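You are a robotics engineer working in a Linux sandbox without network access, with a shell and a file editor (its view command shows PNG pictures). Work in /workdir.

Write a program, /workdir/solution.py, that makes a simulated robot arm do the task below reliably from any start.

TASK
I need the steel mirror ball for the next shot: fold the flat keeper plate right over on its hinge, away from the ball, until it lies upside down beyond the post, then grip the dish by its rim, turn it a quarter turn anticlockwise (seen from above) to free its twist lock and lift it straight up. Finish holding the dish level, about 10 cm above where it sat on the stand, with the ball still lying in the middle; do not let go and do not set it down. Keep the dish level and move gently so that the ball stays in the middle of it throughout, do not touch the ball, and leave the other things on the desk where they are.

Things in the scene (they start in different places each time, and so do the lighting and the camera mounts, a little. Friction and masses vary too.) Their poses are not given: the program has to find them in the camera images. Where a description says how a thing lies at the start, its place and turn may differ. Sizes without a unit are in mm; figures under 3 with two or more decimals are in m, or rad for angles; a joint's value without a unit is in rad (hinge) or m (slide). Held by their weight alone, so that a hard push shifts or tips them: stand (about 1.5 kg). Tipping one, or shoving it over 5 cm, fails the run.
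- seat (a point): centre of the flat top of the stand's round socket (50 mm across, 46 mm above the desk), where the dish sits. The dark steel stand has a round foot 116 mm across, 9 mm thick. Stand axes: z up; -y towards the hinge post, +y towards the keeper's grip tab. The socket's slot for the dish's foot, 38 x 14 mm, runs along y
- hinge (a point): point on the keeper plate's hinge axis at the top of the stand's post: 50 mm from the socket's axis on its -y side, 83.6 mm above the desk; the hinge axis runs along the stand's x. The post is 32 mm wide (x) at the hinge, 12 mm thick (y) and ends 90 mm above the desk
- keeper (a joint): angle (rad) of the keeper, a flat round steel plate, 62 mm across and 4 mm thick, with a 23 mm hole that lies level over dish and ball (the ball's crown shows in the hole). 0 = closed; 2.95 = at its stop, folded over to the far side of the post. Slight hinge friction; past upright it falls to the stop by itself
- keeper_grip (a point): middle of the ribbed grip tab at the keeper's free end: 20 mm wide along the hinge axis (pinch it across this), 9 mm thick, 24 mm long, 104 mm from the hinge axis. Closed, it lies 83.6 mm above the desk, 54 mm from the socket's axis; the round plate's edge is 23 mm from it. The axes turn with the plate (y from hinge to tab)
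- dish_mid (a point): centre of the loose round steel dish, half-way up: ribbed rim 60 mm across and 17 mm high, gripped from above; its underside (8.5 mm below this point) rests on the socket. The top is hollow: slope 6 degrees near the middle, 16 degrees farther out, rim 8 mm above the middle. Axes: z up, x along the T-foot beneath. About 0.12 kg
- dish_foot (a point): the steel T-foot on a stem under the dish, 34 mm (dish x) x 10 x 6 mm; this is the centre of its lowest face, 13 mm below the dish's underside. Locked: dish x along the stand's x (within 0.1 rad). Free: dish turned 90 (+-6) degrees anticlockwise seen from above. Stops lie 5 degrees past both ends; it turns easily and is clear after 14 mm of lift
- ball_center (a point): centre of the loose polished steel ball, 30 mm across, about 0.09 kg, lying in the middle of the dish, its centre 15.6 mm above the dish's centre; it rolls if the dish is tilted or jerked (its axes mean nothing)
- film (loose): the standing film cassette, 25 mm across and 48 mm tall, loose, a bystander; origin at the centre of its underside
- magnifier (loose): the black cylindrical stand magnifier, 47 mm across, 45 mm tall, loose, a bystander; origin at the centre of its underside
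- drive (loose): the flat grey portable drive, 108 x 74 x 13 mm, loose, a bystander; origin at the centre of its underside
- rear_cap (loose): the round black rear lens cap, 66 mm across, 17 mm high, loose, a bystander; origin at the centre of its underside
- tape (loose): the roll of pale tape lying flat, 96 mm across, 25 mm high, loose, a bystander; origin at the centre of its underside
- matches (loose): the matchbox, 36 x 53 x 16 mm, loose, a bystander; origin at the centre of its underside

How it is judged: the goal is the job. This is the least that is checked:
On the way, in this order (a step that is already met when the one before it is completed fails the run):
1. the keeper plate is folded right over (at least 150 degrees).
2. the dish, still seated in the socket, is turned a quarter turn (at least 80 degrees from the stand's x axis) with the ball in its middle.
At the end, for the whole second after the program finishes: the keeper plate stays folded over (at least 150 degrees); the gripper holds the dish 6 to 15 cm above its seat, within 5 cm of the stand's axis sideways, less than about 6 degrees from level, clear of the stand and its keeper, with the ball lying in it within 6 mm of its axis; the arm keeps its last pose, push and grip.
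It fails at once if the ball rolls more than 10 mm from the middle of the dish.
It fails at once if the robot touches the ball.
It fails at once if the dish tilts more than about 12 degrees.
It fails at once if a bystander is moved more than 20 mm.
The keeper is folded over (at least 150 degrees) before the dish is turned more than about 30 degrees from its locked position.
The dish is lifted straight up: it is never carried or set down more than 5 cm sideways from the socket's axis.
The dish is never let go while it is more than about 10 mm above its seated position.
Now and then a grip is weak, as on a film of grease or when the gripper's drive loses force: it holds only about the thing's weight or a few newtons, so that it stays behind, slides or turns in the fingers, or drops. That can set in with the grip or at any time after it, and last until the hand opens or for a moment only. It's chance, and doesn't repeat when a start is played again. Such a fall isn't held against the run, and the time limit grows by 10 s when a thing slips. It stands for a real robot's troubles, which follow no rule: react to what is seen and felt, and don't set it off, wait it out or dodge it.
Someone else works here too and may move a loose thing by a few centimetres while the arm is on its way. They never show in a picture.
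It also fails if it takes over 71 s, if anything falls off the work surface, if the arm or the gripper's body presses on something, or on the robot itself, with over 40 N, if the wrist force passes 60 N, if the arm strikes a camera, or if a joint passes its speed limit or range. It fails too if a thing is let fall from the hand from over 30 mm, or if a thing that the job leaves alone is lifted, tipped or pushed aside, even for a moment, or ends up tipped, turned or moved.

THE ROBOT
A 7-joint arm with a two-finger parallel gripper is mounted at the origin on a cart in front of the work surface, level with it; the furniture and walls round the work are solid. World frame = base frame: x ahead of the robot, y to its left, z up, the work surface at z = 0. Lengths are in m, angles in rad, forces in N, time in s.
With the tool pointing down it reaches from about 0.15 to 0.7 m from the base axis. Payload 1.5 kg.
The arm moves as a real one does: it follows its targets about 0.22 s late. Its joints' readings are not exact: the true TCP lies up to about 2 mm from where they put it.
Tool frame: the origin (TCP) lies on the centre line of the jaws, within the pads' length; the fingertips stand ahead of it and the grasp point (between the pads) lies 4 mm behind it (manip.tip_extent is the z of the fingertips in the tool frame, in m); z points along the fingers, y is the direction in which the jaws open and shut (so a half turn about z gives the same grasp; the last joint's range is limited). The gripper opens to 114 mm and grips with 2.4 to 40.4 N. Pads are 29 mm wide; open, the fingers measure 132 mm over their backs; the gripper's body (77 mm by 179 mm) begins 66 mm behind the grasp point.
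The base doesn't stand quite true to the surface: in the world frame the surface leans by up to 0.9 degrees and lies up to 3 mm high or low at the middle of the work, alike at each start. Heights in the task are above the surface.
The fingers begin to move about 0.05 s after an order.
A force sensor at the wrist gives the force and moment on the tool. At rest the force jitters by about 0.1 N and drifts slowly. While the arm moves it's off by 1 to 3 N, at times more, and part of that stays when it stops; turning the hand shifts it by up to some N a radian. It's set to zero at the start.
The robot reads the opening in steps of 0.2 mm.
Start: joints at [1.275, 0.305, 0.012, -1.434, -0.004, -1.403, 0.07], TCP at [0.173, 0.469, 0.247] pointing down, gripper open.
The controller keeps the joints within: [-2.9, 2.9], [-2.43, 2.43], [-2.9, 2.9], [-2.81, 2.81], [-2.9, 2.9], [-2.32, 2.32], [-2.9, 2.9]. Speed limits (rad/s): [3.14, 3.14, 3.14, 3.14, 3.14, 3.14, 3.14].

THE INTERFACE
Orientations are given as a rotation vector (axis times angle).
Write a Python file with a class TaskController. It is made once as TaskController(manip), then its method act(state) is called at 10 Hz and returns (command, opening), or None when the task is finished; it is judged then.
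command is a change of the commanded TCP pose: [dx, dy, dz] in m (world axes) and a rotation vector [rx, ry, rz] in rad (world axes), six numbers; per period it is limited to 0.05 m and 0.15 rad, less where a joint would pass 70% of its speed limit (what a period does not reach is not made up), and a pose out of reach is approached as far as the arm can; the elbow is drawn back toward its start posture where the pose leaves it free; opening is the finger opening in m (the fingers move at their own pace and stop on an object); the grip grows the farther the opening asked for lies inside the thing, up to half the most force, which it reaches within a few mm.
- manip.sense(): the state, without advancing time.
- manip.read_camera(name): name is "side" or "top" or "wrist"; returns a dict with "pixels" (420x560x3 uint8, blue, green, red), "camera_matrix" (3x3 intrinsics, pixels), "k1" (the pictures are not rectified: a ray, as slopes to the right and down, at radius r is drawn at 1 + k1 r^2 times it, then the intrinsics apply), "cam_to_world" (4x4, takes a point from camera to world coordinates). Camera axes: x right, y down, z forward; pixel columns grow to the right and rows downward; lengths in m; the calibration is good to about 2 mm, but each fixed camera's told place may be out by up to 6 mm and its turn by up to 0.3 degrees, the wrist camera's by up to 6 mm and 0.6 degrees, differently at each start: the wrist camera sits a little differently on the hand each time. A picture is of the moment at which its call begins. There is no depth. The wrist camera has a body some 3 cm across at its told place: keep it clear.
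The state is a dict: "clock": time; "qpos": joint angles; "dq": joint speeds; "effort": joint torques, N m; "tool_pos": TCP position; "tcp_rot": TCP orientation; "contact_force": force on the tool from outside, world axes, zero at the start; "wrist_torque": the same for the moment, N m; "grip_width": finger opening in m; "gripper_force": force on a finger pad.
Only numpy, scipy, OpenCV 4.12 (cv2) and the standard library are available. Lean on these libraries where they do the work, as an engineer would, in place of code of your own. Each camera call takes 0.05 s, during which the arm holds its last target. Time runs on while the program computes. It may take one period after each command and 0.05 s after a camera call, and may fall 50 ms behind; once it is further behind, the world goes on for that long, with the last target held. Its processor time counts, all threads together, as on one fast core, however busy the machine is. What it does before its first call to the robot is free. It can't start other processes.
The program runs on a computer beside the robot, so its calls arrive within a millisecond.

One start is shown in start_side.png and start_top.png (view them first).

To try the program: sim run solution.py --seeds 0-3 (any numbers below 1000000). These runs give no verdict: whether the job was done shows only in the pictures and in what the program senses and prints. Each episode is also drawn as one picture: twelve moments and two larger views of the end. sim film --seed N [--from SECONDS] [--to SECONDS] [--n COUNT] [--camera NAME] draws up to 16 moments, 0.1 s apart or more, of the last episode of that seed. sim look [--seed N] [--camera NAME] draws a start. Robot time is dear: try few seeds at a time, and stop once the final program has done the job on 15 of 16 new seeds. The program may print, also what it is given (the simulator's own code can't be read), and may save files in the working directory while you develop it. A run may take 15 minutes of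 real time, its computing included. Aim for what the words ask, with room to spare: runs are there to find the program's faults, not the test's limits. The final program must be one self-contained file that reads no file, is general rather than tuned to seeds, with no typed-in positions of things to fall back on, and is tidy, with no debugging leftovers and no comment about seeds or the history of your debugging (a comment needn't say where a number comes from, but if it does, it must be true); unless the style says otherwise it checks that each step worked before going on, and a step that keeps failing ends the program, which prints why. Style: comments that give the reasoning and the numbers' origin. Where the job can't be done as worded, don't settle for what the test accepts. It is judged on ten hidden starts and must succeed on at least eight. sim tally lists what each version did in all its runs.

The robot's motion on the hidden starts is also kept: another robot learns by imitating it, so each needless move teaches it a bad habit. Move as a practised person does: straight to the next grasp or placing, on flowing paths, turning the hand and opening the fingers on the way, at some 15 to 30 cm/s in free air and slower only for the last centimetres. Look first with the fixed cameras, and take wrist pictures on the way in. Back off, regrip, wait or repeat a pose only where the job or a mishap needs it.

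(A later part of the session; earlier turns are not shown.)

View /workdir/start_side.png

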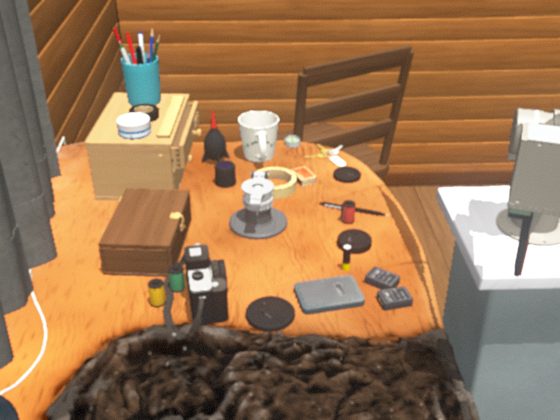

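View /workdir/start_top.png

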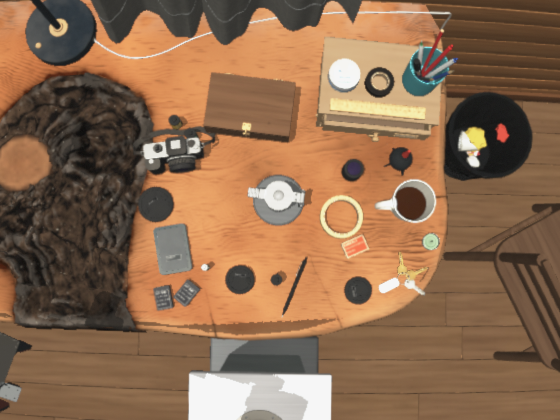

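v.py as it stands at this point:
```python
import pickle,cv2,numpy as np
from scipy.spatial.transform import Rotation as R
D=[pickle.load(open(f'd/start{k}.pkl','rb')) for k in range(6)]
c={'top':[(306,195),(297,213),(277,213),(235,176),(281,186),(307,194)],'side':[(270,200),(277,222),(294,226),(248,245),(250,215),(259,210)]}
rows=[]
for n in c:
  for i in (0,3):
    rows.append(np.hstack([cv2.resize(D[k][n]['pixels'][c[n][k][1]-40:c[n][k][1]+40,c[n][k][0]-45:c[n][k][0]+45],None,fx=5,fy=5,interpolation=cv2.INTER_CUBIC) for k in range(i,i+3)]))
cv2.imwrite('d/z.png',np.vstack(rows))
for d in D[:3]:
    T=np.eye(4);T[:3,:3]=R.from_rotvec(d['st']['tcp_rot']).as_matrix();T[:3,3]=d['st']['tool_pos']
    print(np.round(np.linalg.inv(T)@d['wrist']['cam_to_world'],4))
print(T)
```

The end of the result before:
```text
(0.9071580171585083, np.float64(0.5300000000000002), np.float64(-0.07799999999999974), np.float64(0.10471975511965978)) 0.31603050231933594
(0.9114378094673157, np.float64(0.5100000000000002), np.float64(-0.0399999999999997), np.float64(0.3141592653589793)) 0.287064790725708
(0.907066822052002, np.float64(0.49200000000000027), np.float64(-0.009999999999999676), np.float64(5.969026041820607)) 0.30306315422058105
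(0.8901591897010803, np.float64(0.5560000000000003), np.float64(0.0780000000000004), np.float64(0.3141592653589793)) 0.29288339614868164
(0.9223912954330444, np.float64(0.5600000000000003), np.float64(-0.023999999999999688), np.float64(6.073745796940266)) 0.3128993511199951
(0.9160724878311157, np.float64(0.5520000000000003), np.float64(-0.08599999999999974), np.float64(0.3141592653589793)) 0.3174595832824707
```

```bash
cd /workdir; sim run probe.py --seeds 2-3; cat > v.py <<'E'
import pickle,cv2,numpy as np,sys
np.set_printoptions(precision=4,suppress=True,linewidth=200)
from scipy.spatial.transform import Rotation as R
for k in (0,1):
    pics,log=pickle.load(open(f'd/hov{k}.pkl','rb'))
    ims=[c['pixels'] for t,n,s,c in pics[3:]]
    cv2.imwrite(f'd/h{k}.png',np.vstack([np.hstack(ims[i:i+3]) for i in(0,3,6,9)]))
for st,q,y,w in log[::2]:
    e=R.from_rotvec(st['tcp_rot'])*(R.from_euler('z',y)*R.from_euler('x',np.pi)).inv()
    print('%.2f'%st['clock'],q,(st['tool_pos']-q)*1e3,np.degrees(e.as_rotvec()).round(2),st['contact_force'].round(1),st['wrist_torque'].round(3),w,round(st['grip_width'],4),st['qpos'][[0,2,4,6]].round(2))
E
python3 v.py
```

View /workdir/d/h0.png

View /workdir/d/h1.png

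```text
seed 2: ran (14.95 s)
  peaks (forces smoothed over 0.04 s; joint_speed as a share of its limit): {'wrist_N': 0.89, 'joint_speed': 0.46}
  printed:
    0.49200000000000027 -0.009999999999999676 -0.3141592653589793
seed 3: ran (14.95 s)
  peaks (forces smoothed over 0.04 s; joint_speed as a share of its limit): {'wrist_N': 0.89, 'joint_speed': 0.45}
  printed:
    0.5300000000000002 -0.07799999999999974 0.10471975511965992
seed 2 drawn, picture: /workdir/pics/film_8_2.png
seed 3 drawn, picture: /workdir/pics/film_8_3.png
2 run
0.00 [0.1707 0.4669 0.2442] [-1.508   2.2386  0.2077] [-0.09  0.35 -0.01] [0. 0. 0.] [ 0.002  0.009 -0.005] 0.114 0.1143 [1.28 0.01 0.   0.07]
0.35 [0.1821 0.4501 0.2427] [-11.7268  18.8139   2.8321] [ 0.05  0.14 -0.08] [-0.2  0.1 -0.1] [ 0.042 -0.008 -0.005] 0.114 0.114 [ 1.28  0.01 -0.    0.07]
0.55 [0.2028 0.4193 0.2398] [-24.3754  39.8575   5.5607] [ 0.12 -0.19 -0.23] [0.  0.8 0.5] [0.04  0.012 0.016] 0.114 0.114 [ 1.27  0.   -0.    0.05]
0.75 [0.231  0.3775 0.236 ] [-34.8192  57.9835   7.6117] [ 0.09 -0.37 -0.44] [ 0.1 -0.1 -0.3] [ 0.021  0.012 -0.   ] 0.114 0.114 [ 1.23 -0.02 -0.   -0.  ]
0.95 [0.2646 0.3276 0.2313] [-43.8413  72.6973   9.2464] [ 0.1  -0.41 -0.53] [-0.3  0.3  0.3] [ 0.024  0.022 -0.024] 0.114 0.114 [ 1.18 -0.05  0.01 -0.09]
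1.15 [0.3017 0.2725 0.2262] [-49.9249  82.9285  10.3909] [ 0.1  -0.43 -0.54] [-0.4 -0.5  1.4] [ 0.012  0.026 -0.002] 0.114 0.114 [ 1.11 -0.09  0.01 -0.21]
1.35 [0.3403 0.2152 0.2209] [-53.1156  88.5754  10.9571] [ 0.11 -0.43 -0.47] [-1.3 -0.2 -1.4] [-0.     0.007 -0.02 ] 0.114 0.114 [ 1.03 -0.15  0.02 -0.36]
1.55 [0.3784 0.1587 0.2156] [-53.5503  89.7054  11.0148] [ 0.13 -0.42 -0.46] [ 0.4  0.7 -1.2] [ 0.03  -0.01  -0.009] 0.114 0.114 [ 0.92 -0.2   0.03 -0.53]
1.75 [0.414  0.1058 0.2107] [-52.5011  85.2769  11.5284] [ 0.25 -0.45 -0.47] [ 0.1 -0.8 -0.3] [ 0.015 -0.017 -0.017] 0.114 0.114 [ 0.79 -0.25  0.04 -0.71]
1.95 [0.4451 0.0595 0.2065] [-50.2438  76.1023   9.8824] [ 0.09 -0.02 -0.46] [-1.5  0.1  0. ] [-0.004 -0.014 -0.003] 0.114 0.114 [ 0.66 -0.29  0.06 -0.89]
2.15 [0.4699 0.0229 0.2031] [-41.8822  63.5814   8.9408] [ 0.14 -0.07 -0.43] [-0.2 -0.2 -0.4] [-0.004 -0.006  0.011] 0.114 0.114 [ 0.53 -0.31  0.08 -1.04]
2.35 [ 0.4861 -0.0013  0.2008] [-29.2176  44.2038   7.5616] [ 0.14 -0.33 -0.6 ] [0.3 0.7 0.1] [-0.012 -0.025 -0.001] 0.114 0.114 [ 0.41 -0.31  0.09 -1.16]
2.55 [ 0.492 -0.01   0.2  ] [-14.2791  19.5968   5.64  ] [ 0.07 -0.46 -0.75] [-0.4 -0.4  0.4] [-0.014 -0.011  0.02 ] 0.114 0.114 [ 0.32 -0.3   0.1  -1.24]
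2.75 [ 0.492 -0.01   0.2  ] [-2.4818  2.7057  3.9002] [ 0.09 -0.45 -0.67] [ 0.3  0.1 -0.5] [-0.032 -0.015  0.013] 0.114 0.114 [ 0.26 -0.28  0.1  -1.28]
2.95 [ 0.492 -0.01   0.2  ] [2.3268 0.3179 2.6316] [ 0.15 -0.39 -0.38] [-0.1 -0.2  0. ] [ 0.015  0.018 -0.011] 0.114 0.114 [ 0.24 -0.26  0.1  -1.28]
3.15 [ 0.492 -0.01   0.2  ] [3.5412 0.417  1.8539] [ 0.11 -0.29 -0.2 ] [ 0.3 -0.1  0.1] [ 0.009 -0.004  0.01 ] 0.114 0.114 [ 0.22 -0.24  0.09 -1.28]
3.45 [ 0.492  -0.01    0.1938] [4.512  2.2019 7.1588] [ 0.1  -0.14 -0.03] [-0.1  0.5  0.1] [0.068 0.005 0.003] 0.114 0.114 [ 0.21 -0.22  0.08 -1.27]
3.65 [ 0.492 -0.01   0.18 ] [ 4.7213  0.5746 18.932 ] [ 0.08 -0.32 -0.19] [ 0.2 -0.5  0.4] [ 0.026  0.004 -0.01 ] 0.114 0.114 [ 0.2  -0.21  0.08 -1.27]
3.85 [ 0.492  -0.01    0.1663] [ 3.9682 -0.0407 24.243 ] [ 0.13 -0.45 -0.28] [-0.3  0.1  1.1] [ 0.013  0.018 -0.015] 0.114 0.114 [ 0.19 -0.19  0.07 -1.27]
4.05 [ 0.492 -0.01   0.16 ] [ 4.0395 -0.1654 17.8428] [ 0.14 -0.54 -0.3 ] [ 1.1 -0.5 -0.4] [ 0.01   0.006 -0.01 ] 0.114 0.114 [ 0.18 -0.18  0.07 -1.27]
4.25 [ 0.492 -0.01   0.16 ] [ 3.9194 -0.1416  6.743 ] [ 0.11 -0.39 -0.29] [0.2 0.1 0.1] [0.003 0.023 0.004] 0.114 0.114 [ 0.17 -0.17  0.07 -1.26]
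4.45 [ 0.492 -0.01   0.16 ] [ 4.0092 -0.1507  3.0362] [ 0.1  -0.36 -0.29] [0.3 0.2 0.3] [0.005 0.027 0.001] 0.114 0.114 [ 0.16 -0.16  0.06 -1.26]
4.65 [ 0.492 -0.01   0.16 ] [ 3.9895 -0.1335  1.6239] [ 0.09 -0.28 -0.29] [ 0.4 -0.1  0.4] [ 0.001 -0.005 -0.002] 0.114 0.114 [ 0.15 -0.15  0.06 -1.26]
4.90 [ 0.492 -0.01   0.16 ] [ 3.8805 -0.1446  0.4457] [ 0.06 -0.17  4.03] [0.2 0.  0.2] [-0.02   0.007  0.006] 0.08 0.1115 [ 0.15 -0.14  0.05 -1.25]
5.10 [ 0.492 -0.01   0.16 ] [ 3.8812 -0.1697  0.6394] [ 0.04 -0.19 13.24] [ 0.6 -0.4 -0.4] [-0.015  0.025  0.004] 0.08 0.0906 [ 0.14 -0.13  0.05 -1.21]
5.30 [ 0.492 -0.01   0.16 ] [ 3.1016 -0.272   1.2142] [-0.01 -0.24 21.39] [-0.   0.2 -0.6] [ 0.002 -0.006  0.   ] 0.08 0.0802 [ 0.16 -0.15  0.06 -1.08]
5.50 [ 0.492 -0.01   0.16 ] [ 1.8622 -0.48    1.9304] [-0.07 -0.29 26.06] [-1.1 -0.2 -0.1] [ 0.012  0.008 -0.006] 0.08 0.08 [ 0.18 -0.18  0.07 -0.86]
5.70 [ 0.492 -0.01   0.16 ] [ 1.849  -0.4212  2.0234] [-0.15 -0.27 27.14] [ 0.5 -0.1  0.1] [-0.004 -0.008 -0.006] 0.08 0.08 [ 0.21 -0.22  0.09 -0.59]
5.90 [ 0.492 -0.01   0.16 ] [ 1.8517 -0.3648  1.9902] [-0.2  -0.19 23.99] [ 0.4 -1.1  0.2] [-0.002 -0.014 -0.002] 0.08 0.08 [ 0.24 -0.26  0.1  -0.31]
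6.10 [ 0.492 -0.01   0.16 ] [ 1.8631 -0.3082  1.9567] [-0.23 -0.13 16.65] [-0.4  0.  -0.3] [-0.017 -0.002 -0.008] 0.08 0.08 [ 0.26 -0.29  0.12 -0.05]
6.30 [ 0.492 -0.01   0.16 ] [ 1.8845 -0.2607  1.9571] [-0.25 -0.08  6.64] [ 0.5 -0.4 -0.2] [-0.001 -0.006  0.01 ] 0.08 0.08 [ 0.28 -0.31  0.13  0.14]
6.50 [ 0.492 -0.01   0.16 ] [ 1.9416 -0.5165  1.8653] [-0.28 -0.06  1.58] [-0.3 -0.5 -0.1] [-0.021 -0.025  0.009] 0.08 0.08 [ 0.27 -0.31  0.13  0.23]
6.70 [ 0.492 -0.01   0.16 ] [ 2.8369 -0.1594  0.9818] [-0.35  0.05  0.64] [-0.1 -0.  -0.1] [ 0.006 -0.016  0.009] 0.08 0.08 [ 0.26 -0.3   0.12  0.25]
6.90 [ 0.492 -0.01   0.16 ] [3.8785 0.0318 0.6313] [-0.39  0.08  1.7 ] [-0.2 -0.1  0.1] [-0.022 -0.011  0.006] 0.06 0.08 [ 0.25 -0.28  0.11  0.26]
7.20 [ 0.492 -0.01   0.16 ] [ 5.3904 -0.018   2.8387] [-0.38 -0.2   9.32] [-0.2 -0.2  0.2] [-0.014 -0.013 -0.011] 0.06 0.0678 [ 0.24 -0.26  0.1   0.28]
7.40 [ 0.492 -0.01   0.16 ] [ 5.1385 -0.0328  2.8176] [-0.4  -0.16 18.98] [-0.4 -0.  -0.2] [-0.009 -0.012 -0.004] 0.06 0.0601 [ 0.24 -0.26  0.1   0.35]
7.60 [ 0.492 -0.01   0.16 ] [ 3.755  -0.176   3.7112] [-0.33 -0.16 25.55] [ 0.2 -0.4  0.9] [-0.012 -0.008 -0.008] 0.06 0.06 [ 0.25 -0.27  0.11  0.53]
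7.80 [ 0.492 -0.01   0.16 ] [ 2.8991 -0.2879  3.6893] [-0.25 -0.03 28.39] [-0.8 -0.1  0.5] [-0.016 -0.005 -0.   ] 0.06 0.06 [ 0.27 -0.3   0.12  0.78]
8.00 [ 0.492 -0.01   0.16 ] [ 2.8789 -0.2446  3.6596] [-0.17  0.06 27.56] [-0.4  0.1  0.8] [-0.019  0.004  0.008] 0.06 0.06 [ 0.29 -0.34  0.14  1.06]
8.20 [ 0.492 -0.01   0.16 ] [ 2.8812 -0.1957  3.6114] [-0.08  0.12 22.13] [-0.2 -0.3  0.3] [-0.015 -0.013 -0.006] 0.06 0.06 [ 0.31 -0.37  0.16  1.33]
8.40 [ 0.492 -0.01   0.16 ] [ 2.891  -0.1502  3.5885] [-0.01  0.15 12.87] [ 0.2  0.2 -0.1] [-0.027  0.005 -0.012] 0.06 0.06 [ 0.33 -0.4   0.17  1.56]
8.60 [ 0.492 -0.01   0.16 ] [ 2.8811 -0.1064  3.5796] [0.03 0.17 4.69] [ 0.1  0.2 -0.5] [ 0.002 -0.012  0.011] 0.06 0.06 [ 0.33 -0.4   0.18  1.7 ]
8.80 [ 0.492 -0.01   0.16 ] [ 3.5048 -0.1796  2.339 ] [-0.08  0.34  2.06] [-0.2 -0.   0.2] [-0.03   0.014 -0.012] 0.06 0.06 [ 0.32 -0.38  0.17  1.76]
9.00 [ 0.492 -0.01   0.16 ] [5.051  0.0773 2.1449] [-0.14  0.31  1.57] [-0.4  0.2  0.1] [-0.008  0.009  0.001] 0.06 0.06 [ 0.3  -0.36  0.16  1.78]
9.30 [ 0.4946 -0.002   0.16  ] [ 1.8861 -8.1232  2.1663] [-0.12  0.31  1.43] [-0.2 -0.1 -0.1] [-0.014  0.011 -0.009] 0.02 0.0575 [ 0.28 -0.33  0.14  1.79]
9.50 [0.5003 0.0157 0.16  ] [ -3.2683 -22.961    1.831 ] [-0.11  0.38  1.28] [-0.3 -0.4 -0.1] [-0.041 -0.013  0.002] 0.02 0.0366 [ 0.27 -0.31  0.13  1.81]
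9.70 [0.5061 0.0333 0.16  ] [ -6.4224 -29.3332   1.7738] [-0.06  0.46  1.11] [ 0.5 -0.8  0.1] [-0.033  0.006 -0.009] 0.02 0.0207 [ 0.28 -0.28  0.12  1.84]
9.90 [0.5087 0.0414 0.16  ] [ -2.0963 -18.3705   3.6254] [-0.04  0.2   1.38] [-0.3 -0.4  0. ] [-0.036 -0.02   0.008] 0.02 0.02 [ 0.29 -0.25  0.11  1.88]
10.10 [0.5087 0.0414 0.16  ] [ 2.4247 -3.4879  2.604 ] [-0.08  0.23  1.71] [-0.  -0.2 -0.3] [-0.025 -0.001  0.009] 0.02 0.02 [ 0.3  -0.23  0.1   1.91]
10.30 [0.5087 0.0414 0.16  ] [3.8515 0.5068 1.9713] [-0.11  0.29  1.65] [-0.1 -0.1 -0.2] [-0.036 -0.007 -0.019] 0.02 0.02 [ 0.3  -0.21  0.09  1.93]
10.50 [0.5087 0.0414 0.16  ] [4.5782 0.2165 1.1314] [-0.15  0.4   1.5 ] [-0.4  0.   0.1] [-0.016  0.007  0.003] 0.02 0.02 [ 0.28 -0.2   0.09  1.93]
10.75 [0.5087 0.0414 0.1537] [ 5.5292 -0.0394  7.7696] [-0.14  0.32  1.43] [-0.1  0.2 -0. ] [-0.026 -0.015  0.011] 0.05 0.0225 [ 0.27 -0.18  0.08  1.94]
10.95 [0.5087 0.0414 0.14  ] [ 4.6938 -0.1591 18.9607] [-0.11  0.31  1.42] [-0.1 -0.2  0.2] [-0.02  -0.001 -0.007] 0.05 0.0433 [ 0.26 -0.17  0.07  1.94]
11.15 [0.5087 0.0414 0.1263] [ 4.3924 -0.1404 25.4056] [-0.05  0.09  1.42] [-0.5  0.4  0.5] [-0.018  0.004  0.011] 0.05 0.0499 [ 0.26 -0.16  0.07  1.95]
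11.35 [0.5087 0.0414 0.12  ] [ 3.6668 -0.1044 17.5059] [-0.07  0.29  1.43] [-0.9 -0.1 -0.4] [-0.017 -0.002  0.009] 0.05 0.05 [ 0.25 -0.14  0.07  1.95]
11.55 [0.5087 0.0414 0.12  ] [ 3.7602 -0.1151  6.5039] [-0.1   0.37  1.43] [-0.2  0.1  0.2] [-0.013 -0.019  0.006] 0.05 0.05 [ 0.24 -0.13  0.06  1.95]
11.75 [0.5087 0.0414 0.12  ] [ 3.9464 -0.137   2.9711] [-0.11  0.36  1.43] [-0.1  0.2  0.2] [-0.002 -0.001 -0.004] 0.05 0.05 [ 0.23 -0.12  0.06  1.96]
11.95 [0.5087 0.0414 0.12  ] [ 3.936  -0.1404  1.7705] [-0.12  0.4   1.43] [-0.2  0.1  0.6] [-0.022  0.     0.008] 0.05 0.05 [ 0.23 -0.12  0.05  1.96]
12.20 [0.5088 0.0417 0.1145] [ 3.7242 -0.4637  6.1764] [-0.14  0.49  1.43] [-0.2  0.   0.3] [-0.022  0.029 -0.013] 0.05 0.05 [ 0.22 -0.11  0.05  1.96]
12.40 [0.509  0.0423 0.1025] [ 3.7351 -0.9399 16.3501] [-0.12  0.39  1.43] [-0.2  0.3  0.5] [-0.021  0.01   0.005] 0.05 0.05 [ 0.22 -0.1   0.05  1.97]
12.60 [0.5092 0.043  0.0905] [ 3.9914 -1.0699 21.7539] [-0.08  0.18  1.42] [-0.7 -0.3  0. ] [-0.016  0.001  0.002] 0.05 0.05 [ 0.21 -0.09  0.04  1.97]
12.80 [0.5093 0.0433 0.085 ] [ 3.866  -0.7222 14.8052] [-0.09  0.29  1.43] [-0.1  0.7  0.3] [-0.019 -0.012  0.012] 0.05 0.05 [ 0.21 -0.09  0.04  1.97]
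13.00 [0.5093 0.0433 0.085 ] [ 3.8666 -0.2922  5.6688] [-0.11  0.36  1.43] [-0.3  0.  -0.1] [-0.015 -0.015  0.018] 0.05 0.05 [ 0.2  -0.08  0.04  1.97]
13.20 [0.5093 0.0433 0.085 ] [ 4.0091 -0.1724  2.8034] [-0.11  0.35  1.43] [-0.2  0.1  0. ] [-0.025  0.016  0.011] 0.05 0.05 [ 0.2  -0.07  0.04  1.98]
13.40 [0.5093 0.0433 0.085 ] [ 4.0204 -0.1372  2.1126] [-0.11  0.36  1.43] [-0.3  0.   0.3] [-0.011  0.005  0.002] 0.05 0.05 [ 0.2  -0.07  0.04  1.98]
```

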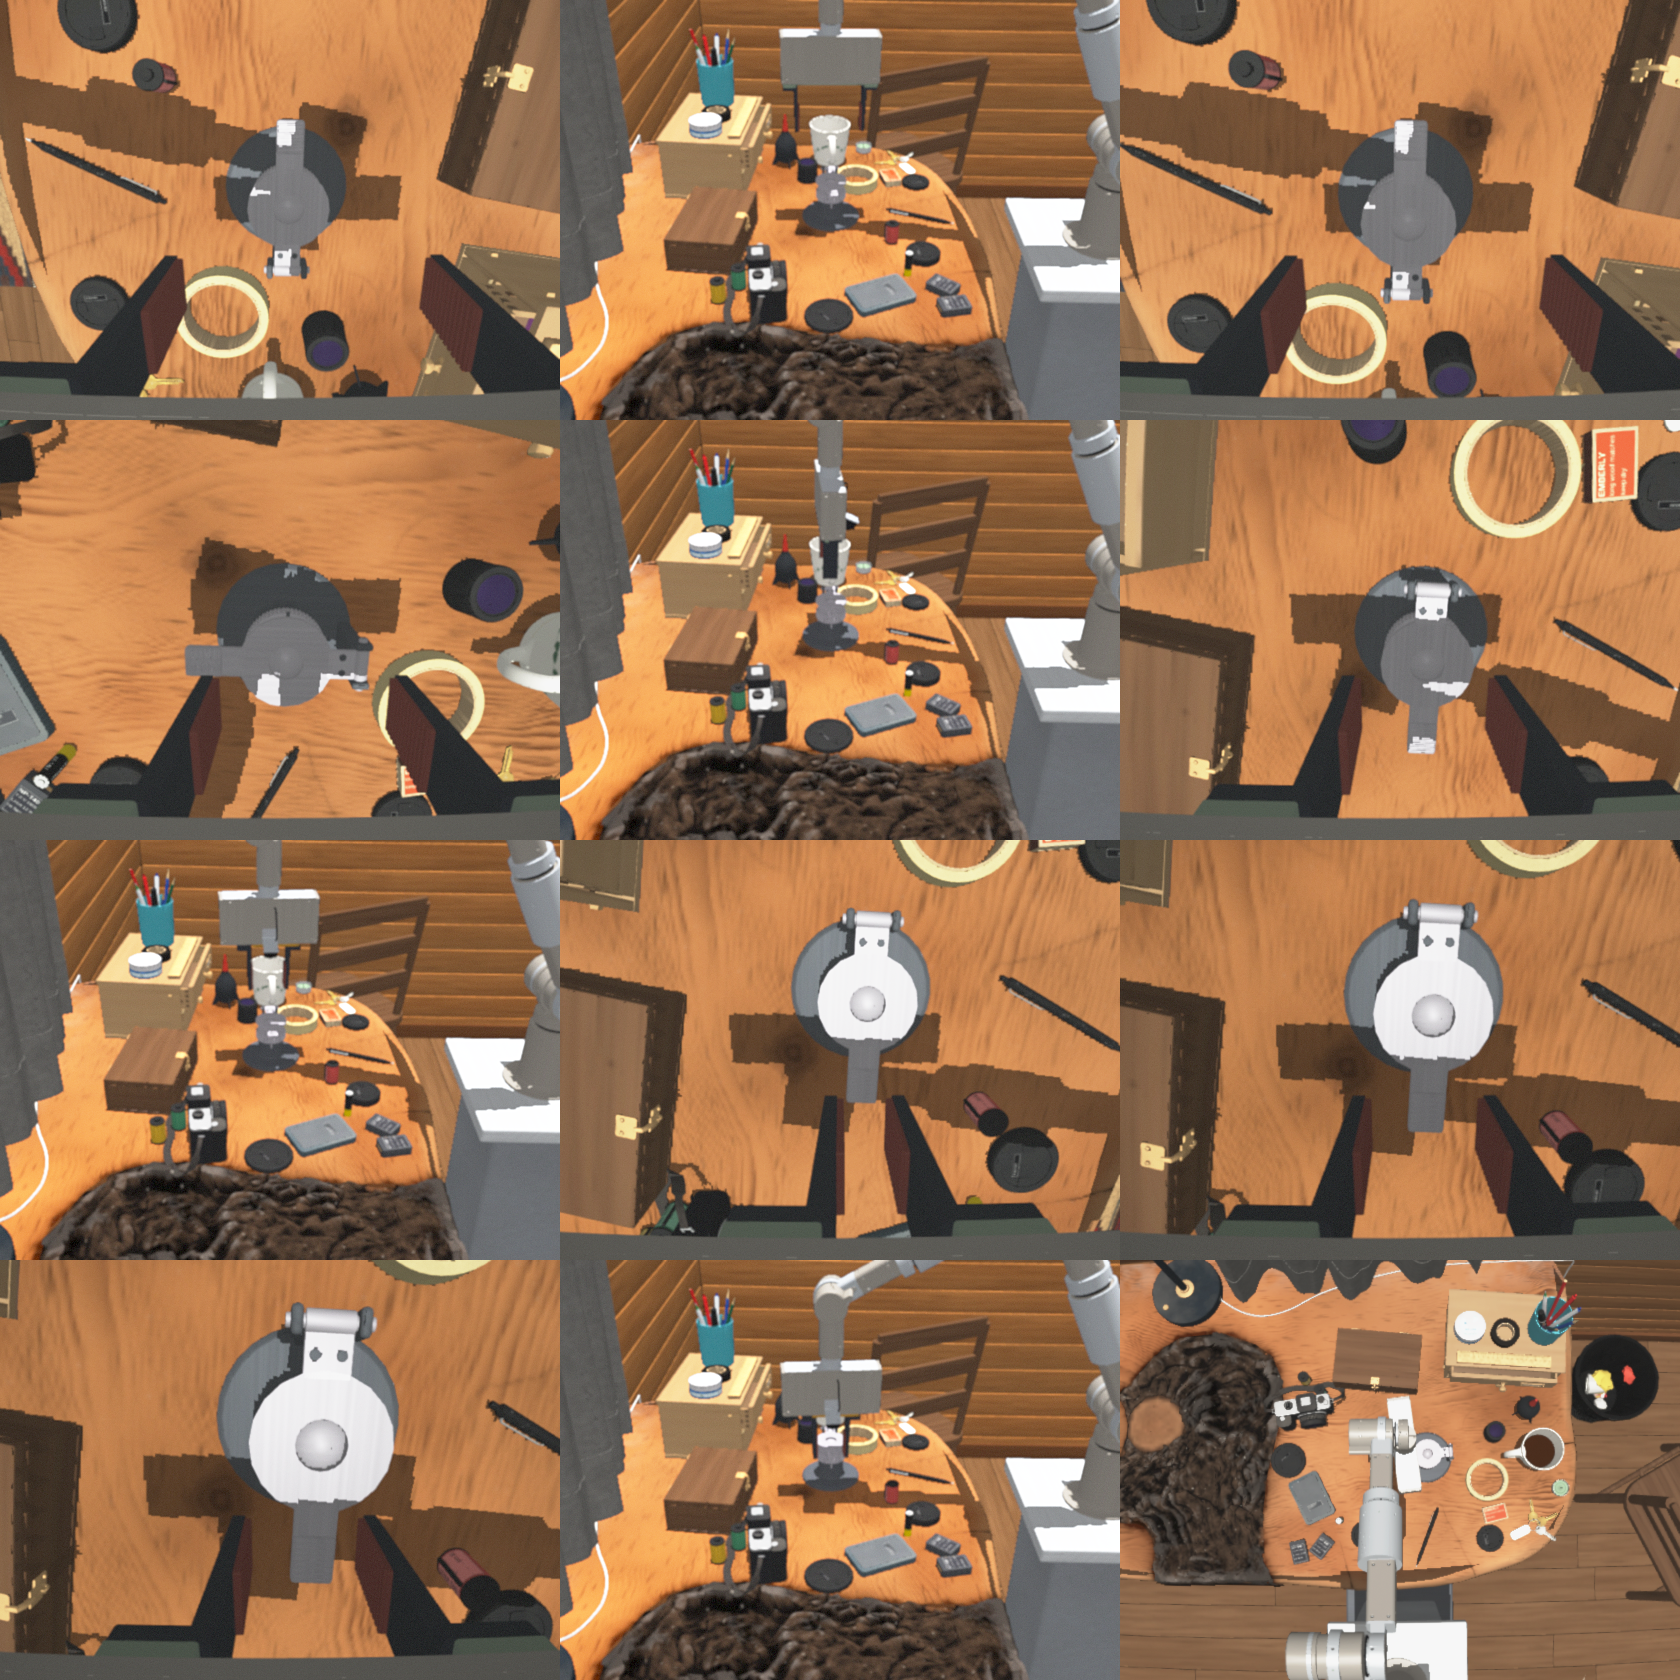

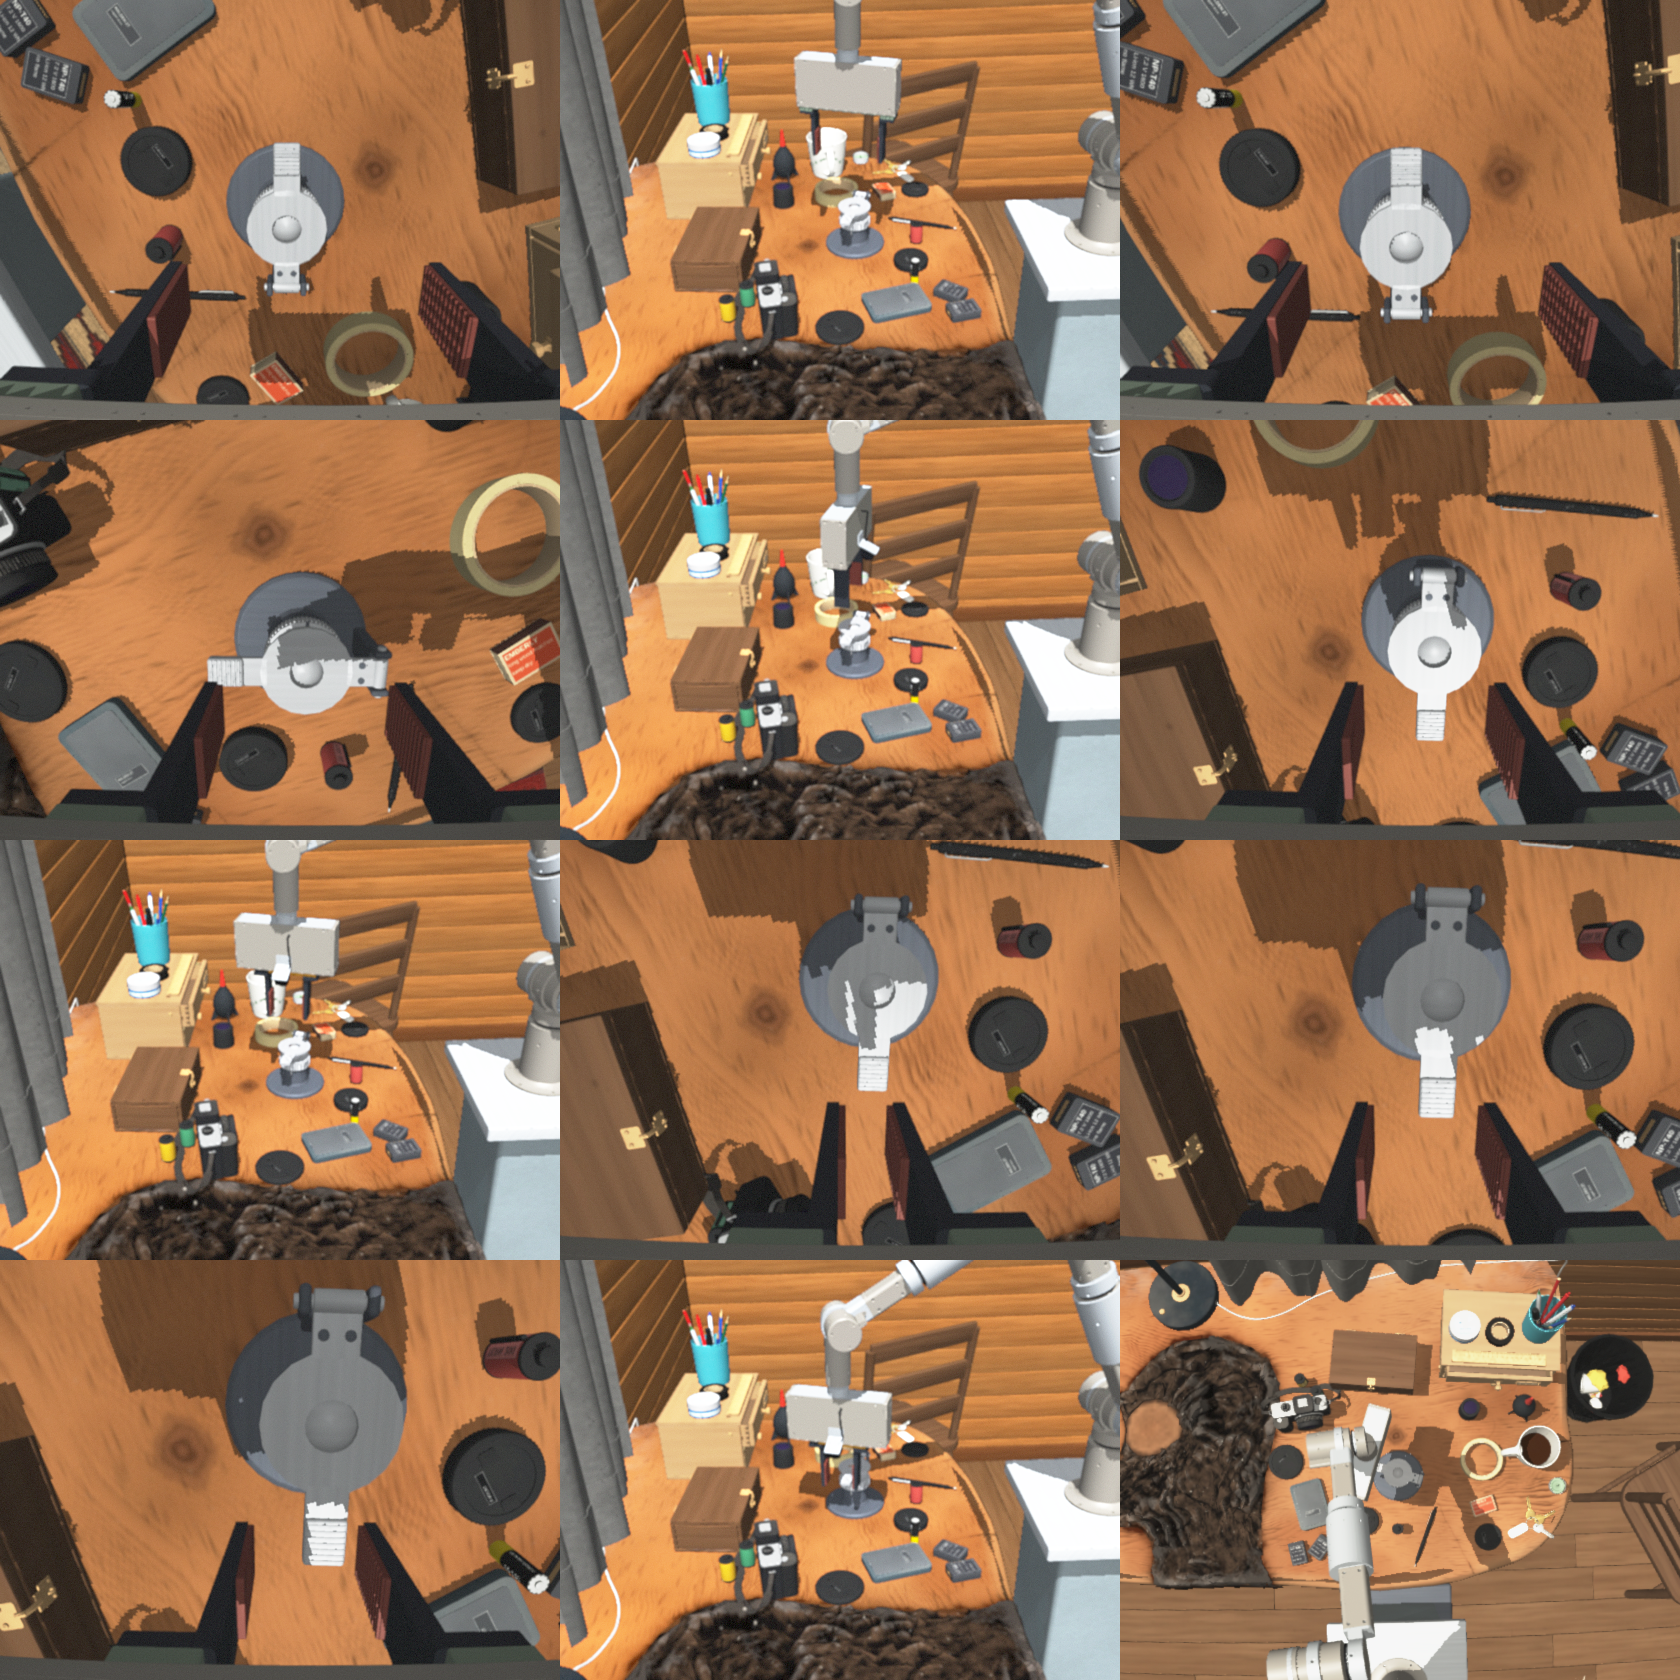

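```bash
cd /workdir; cat > v.py <<'E'
import pickle,cv2,numpy as np,sys
P=[{(t,n):c for t,n,s,c in pickle.load(open(f'd/hov{k}.pkl','rb'))[0]} for k in (0,1)]
def z(im,x,y,w,h,f): return cv2.resize(im['pixels'][y:y+h,x:x+w],None,fx=f,fy=f,interpolation=cv2.INTER_CUBIC)
cv2.imwrite('d/z.png',np.vstack([np.hstack([z(p['c','wrist'],190,135,200,170,4) for p in P]),np.hstack([z(p['g','wrist'],215,20,200,160,4) for p in P])]))
g=lambda a:(255*(a/255.)**.6).astype('u1')
cv2.imwrite('d/z2.png',g(np.vstack([z(p['g','wrist'],150,230,320,170,5) for p in P])))
E
python3 v.py
```

View /workdir/d/z.png

View /workdir/d/z2.png

View /workdir/pics/film_8_2.png

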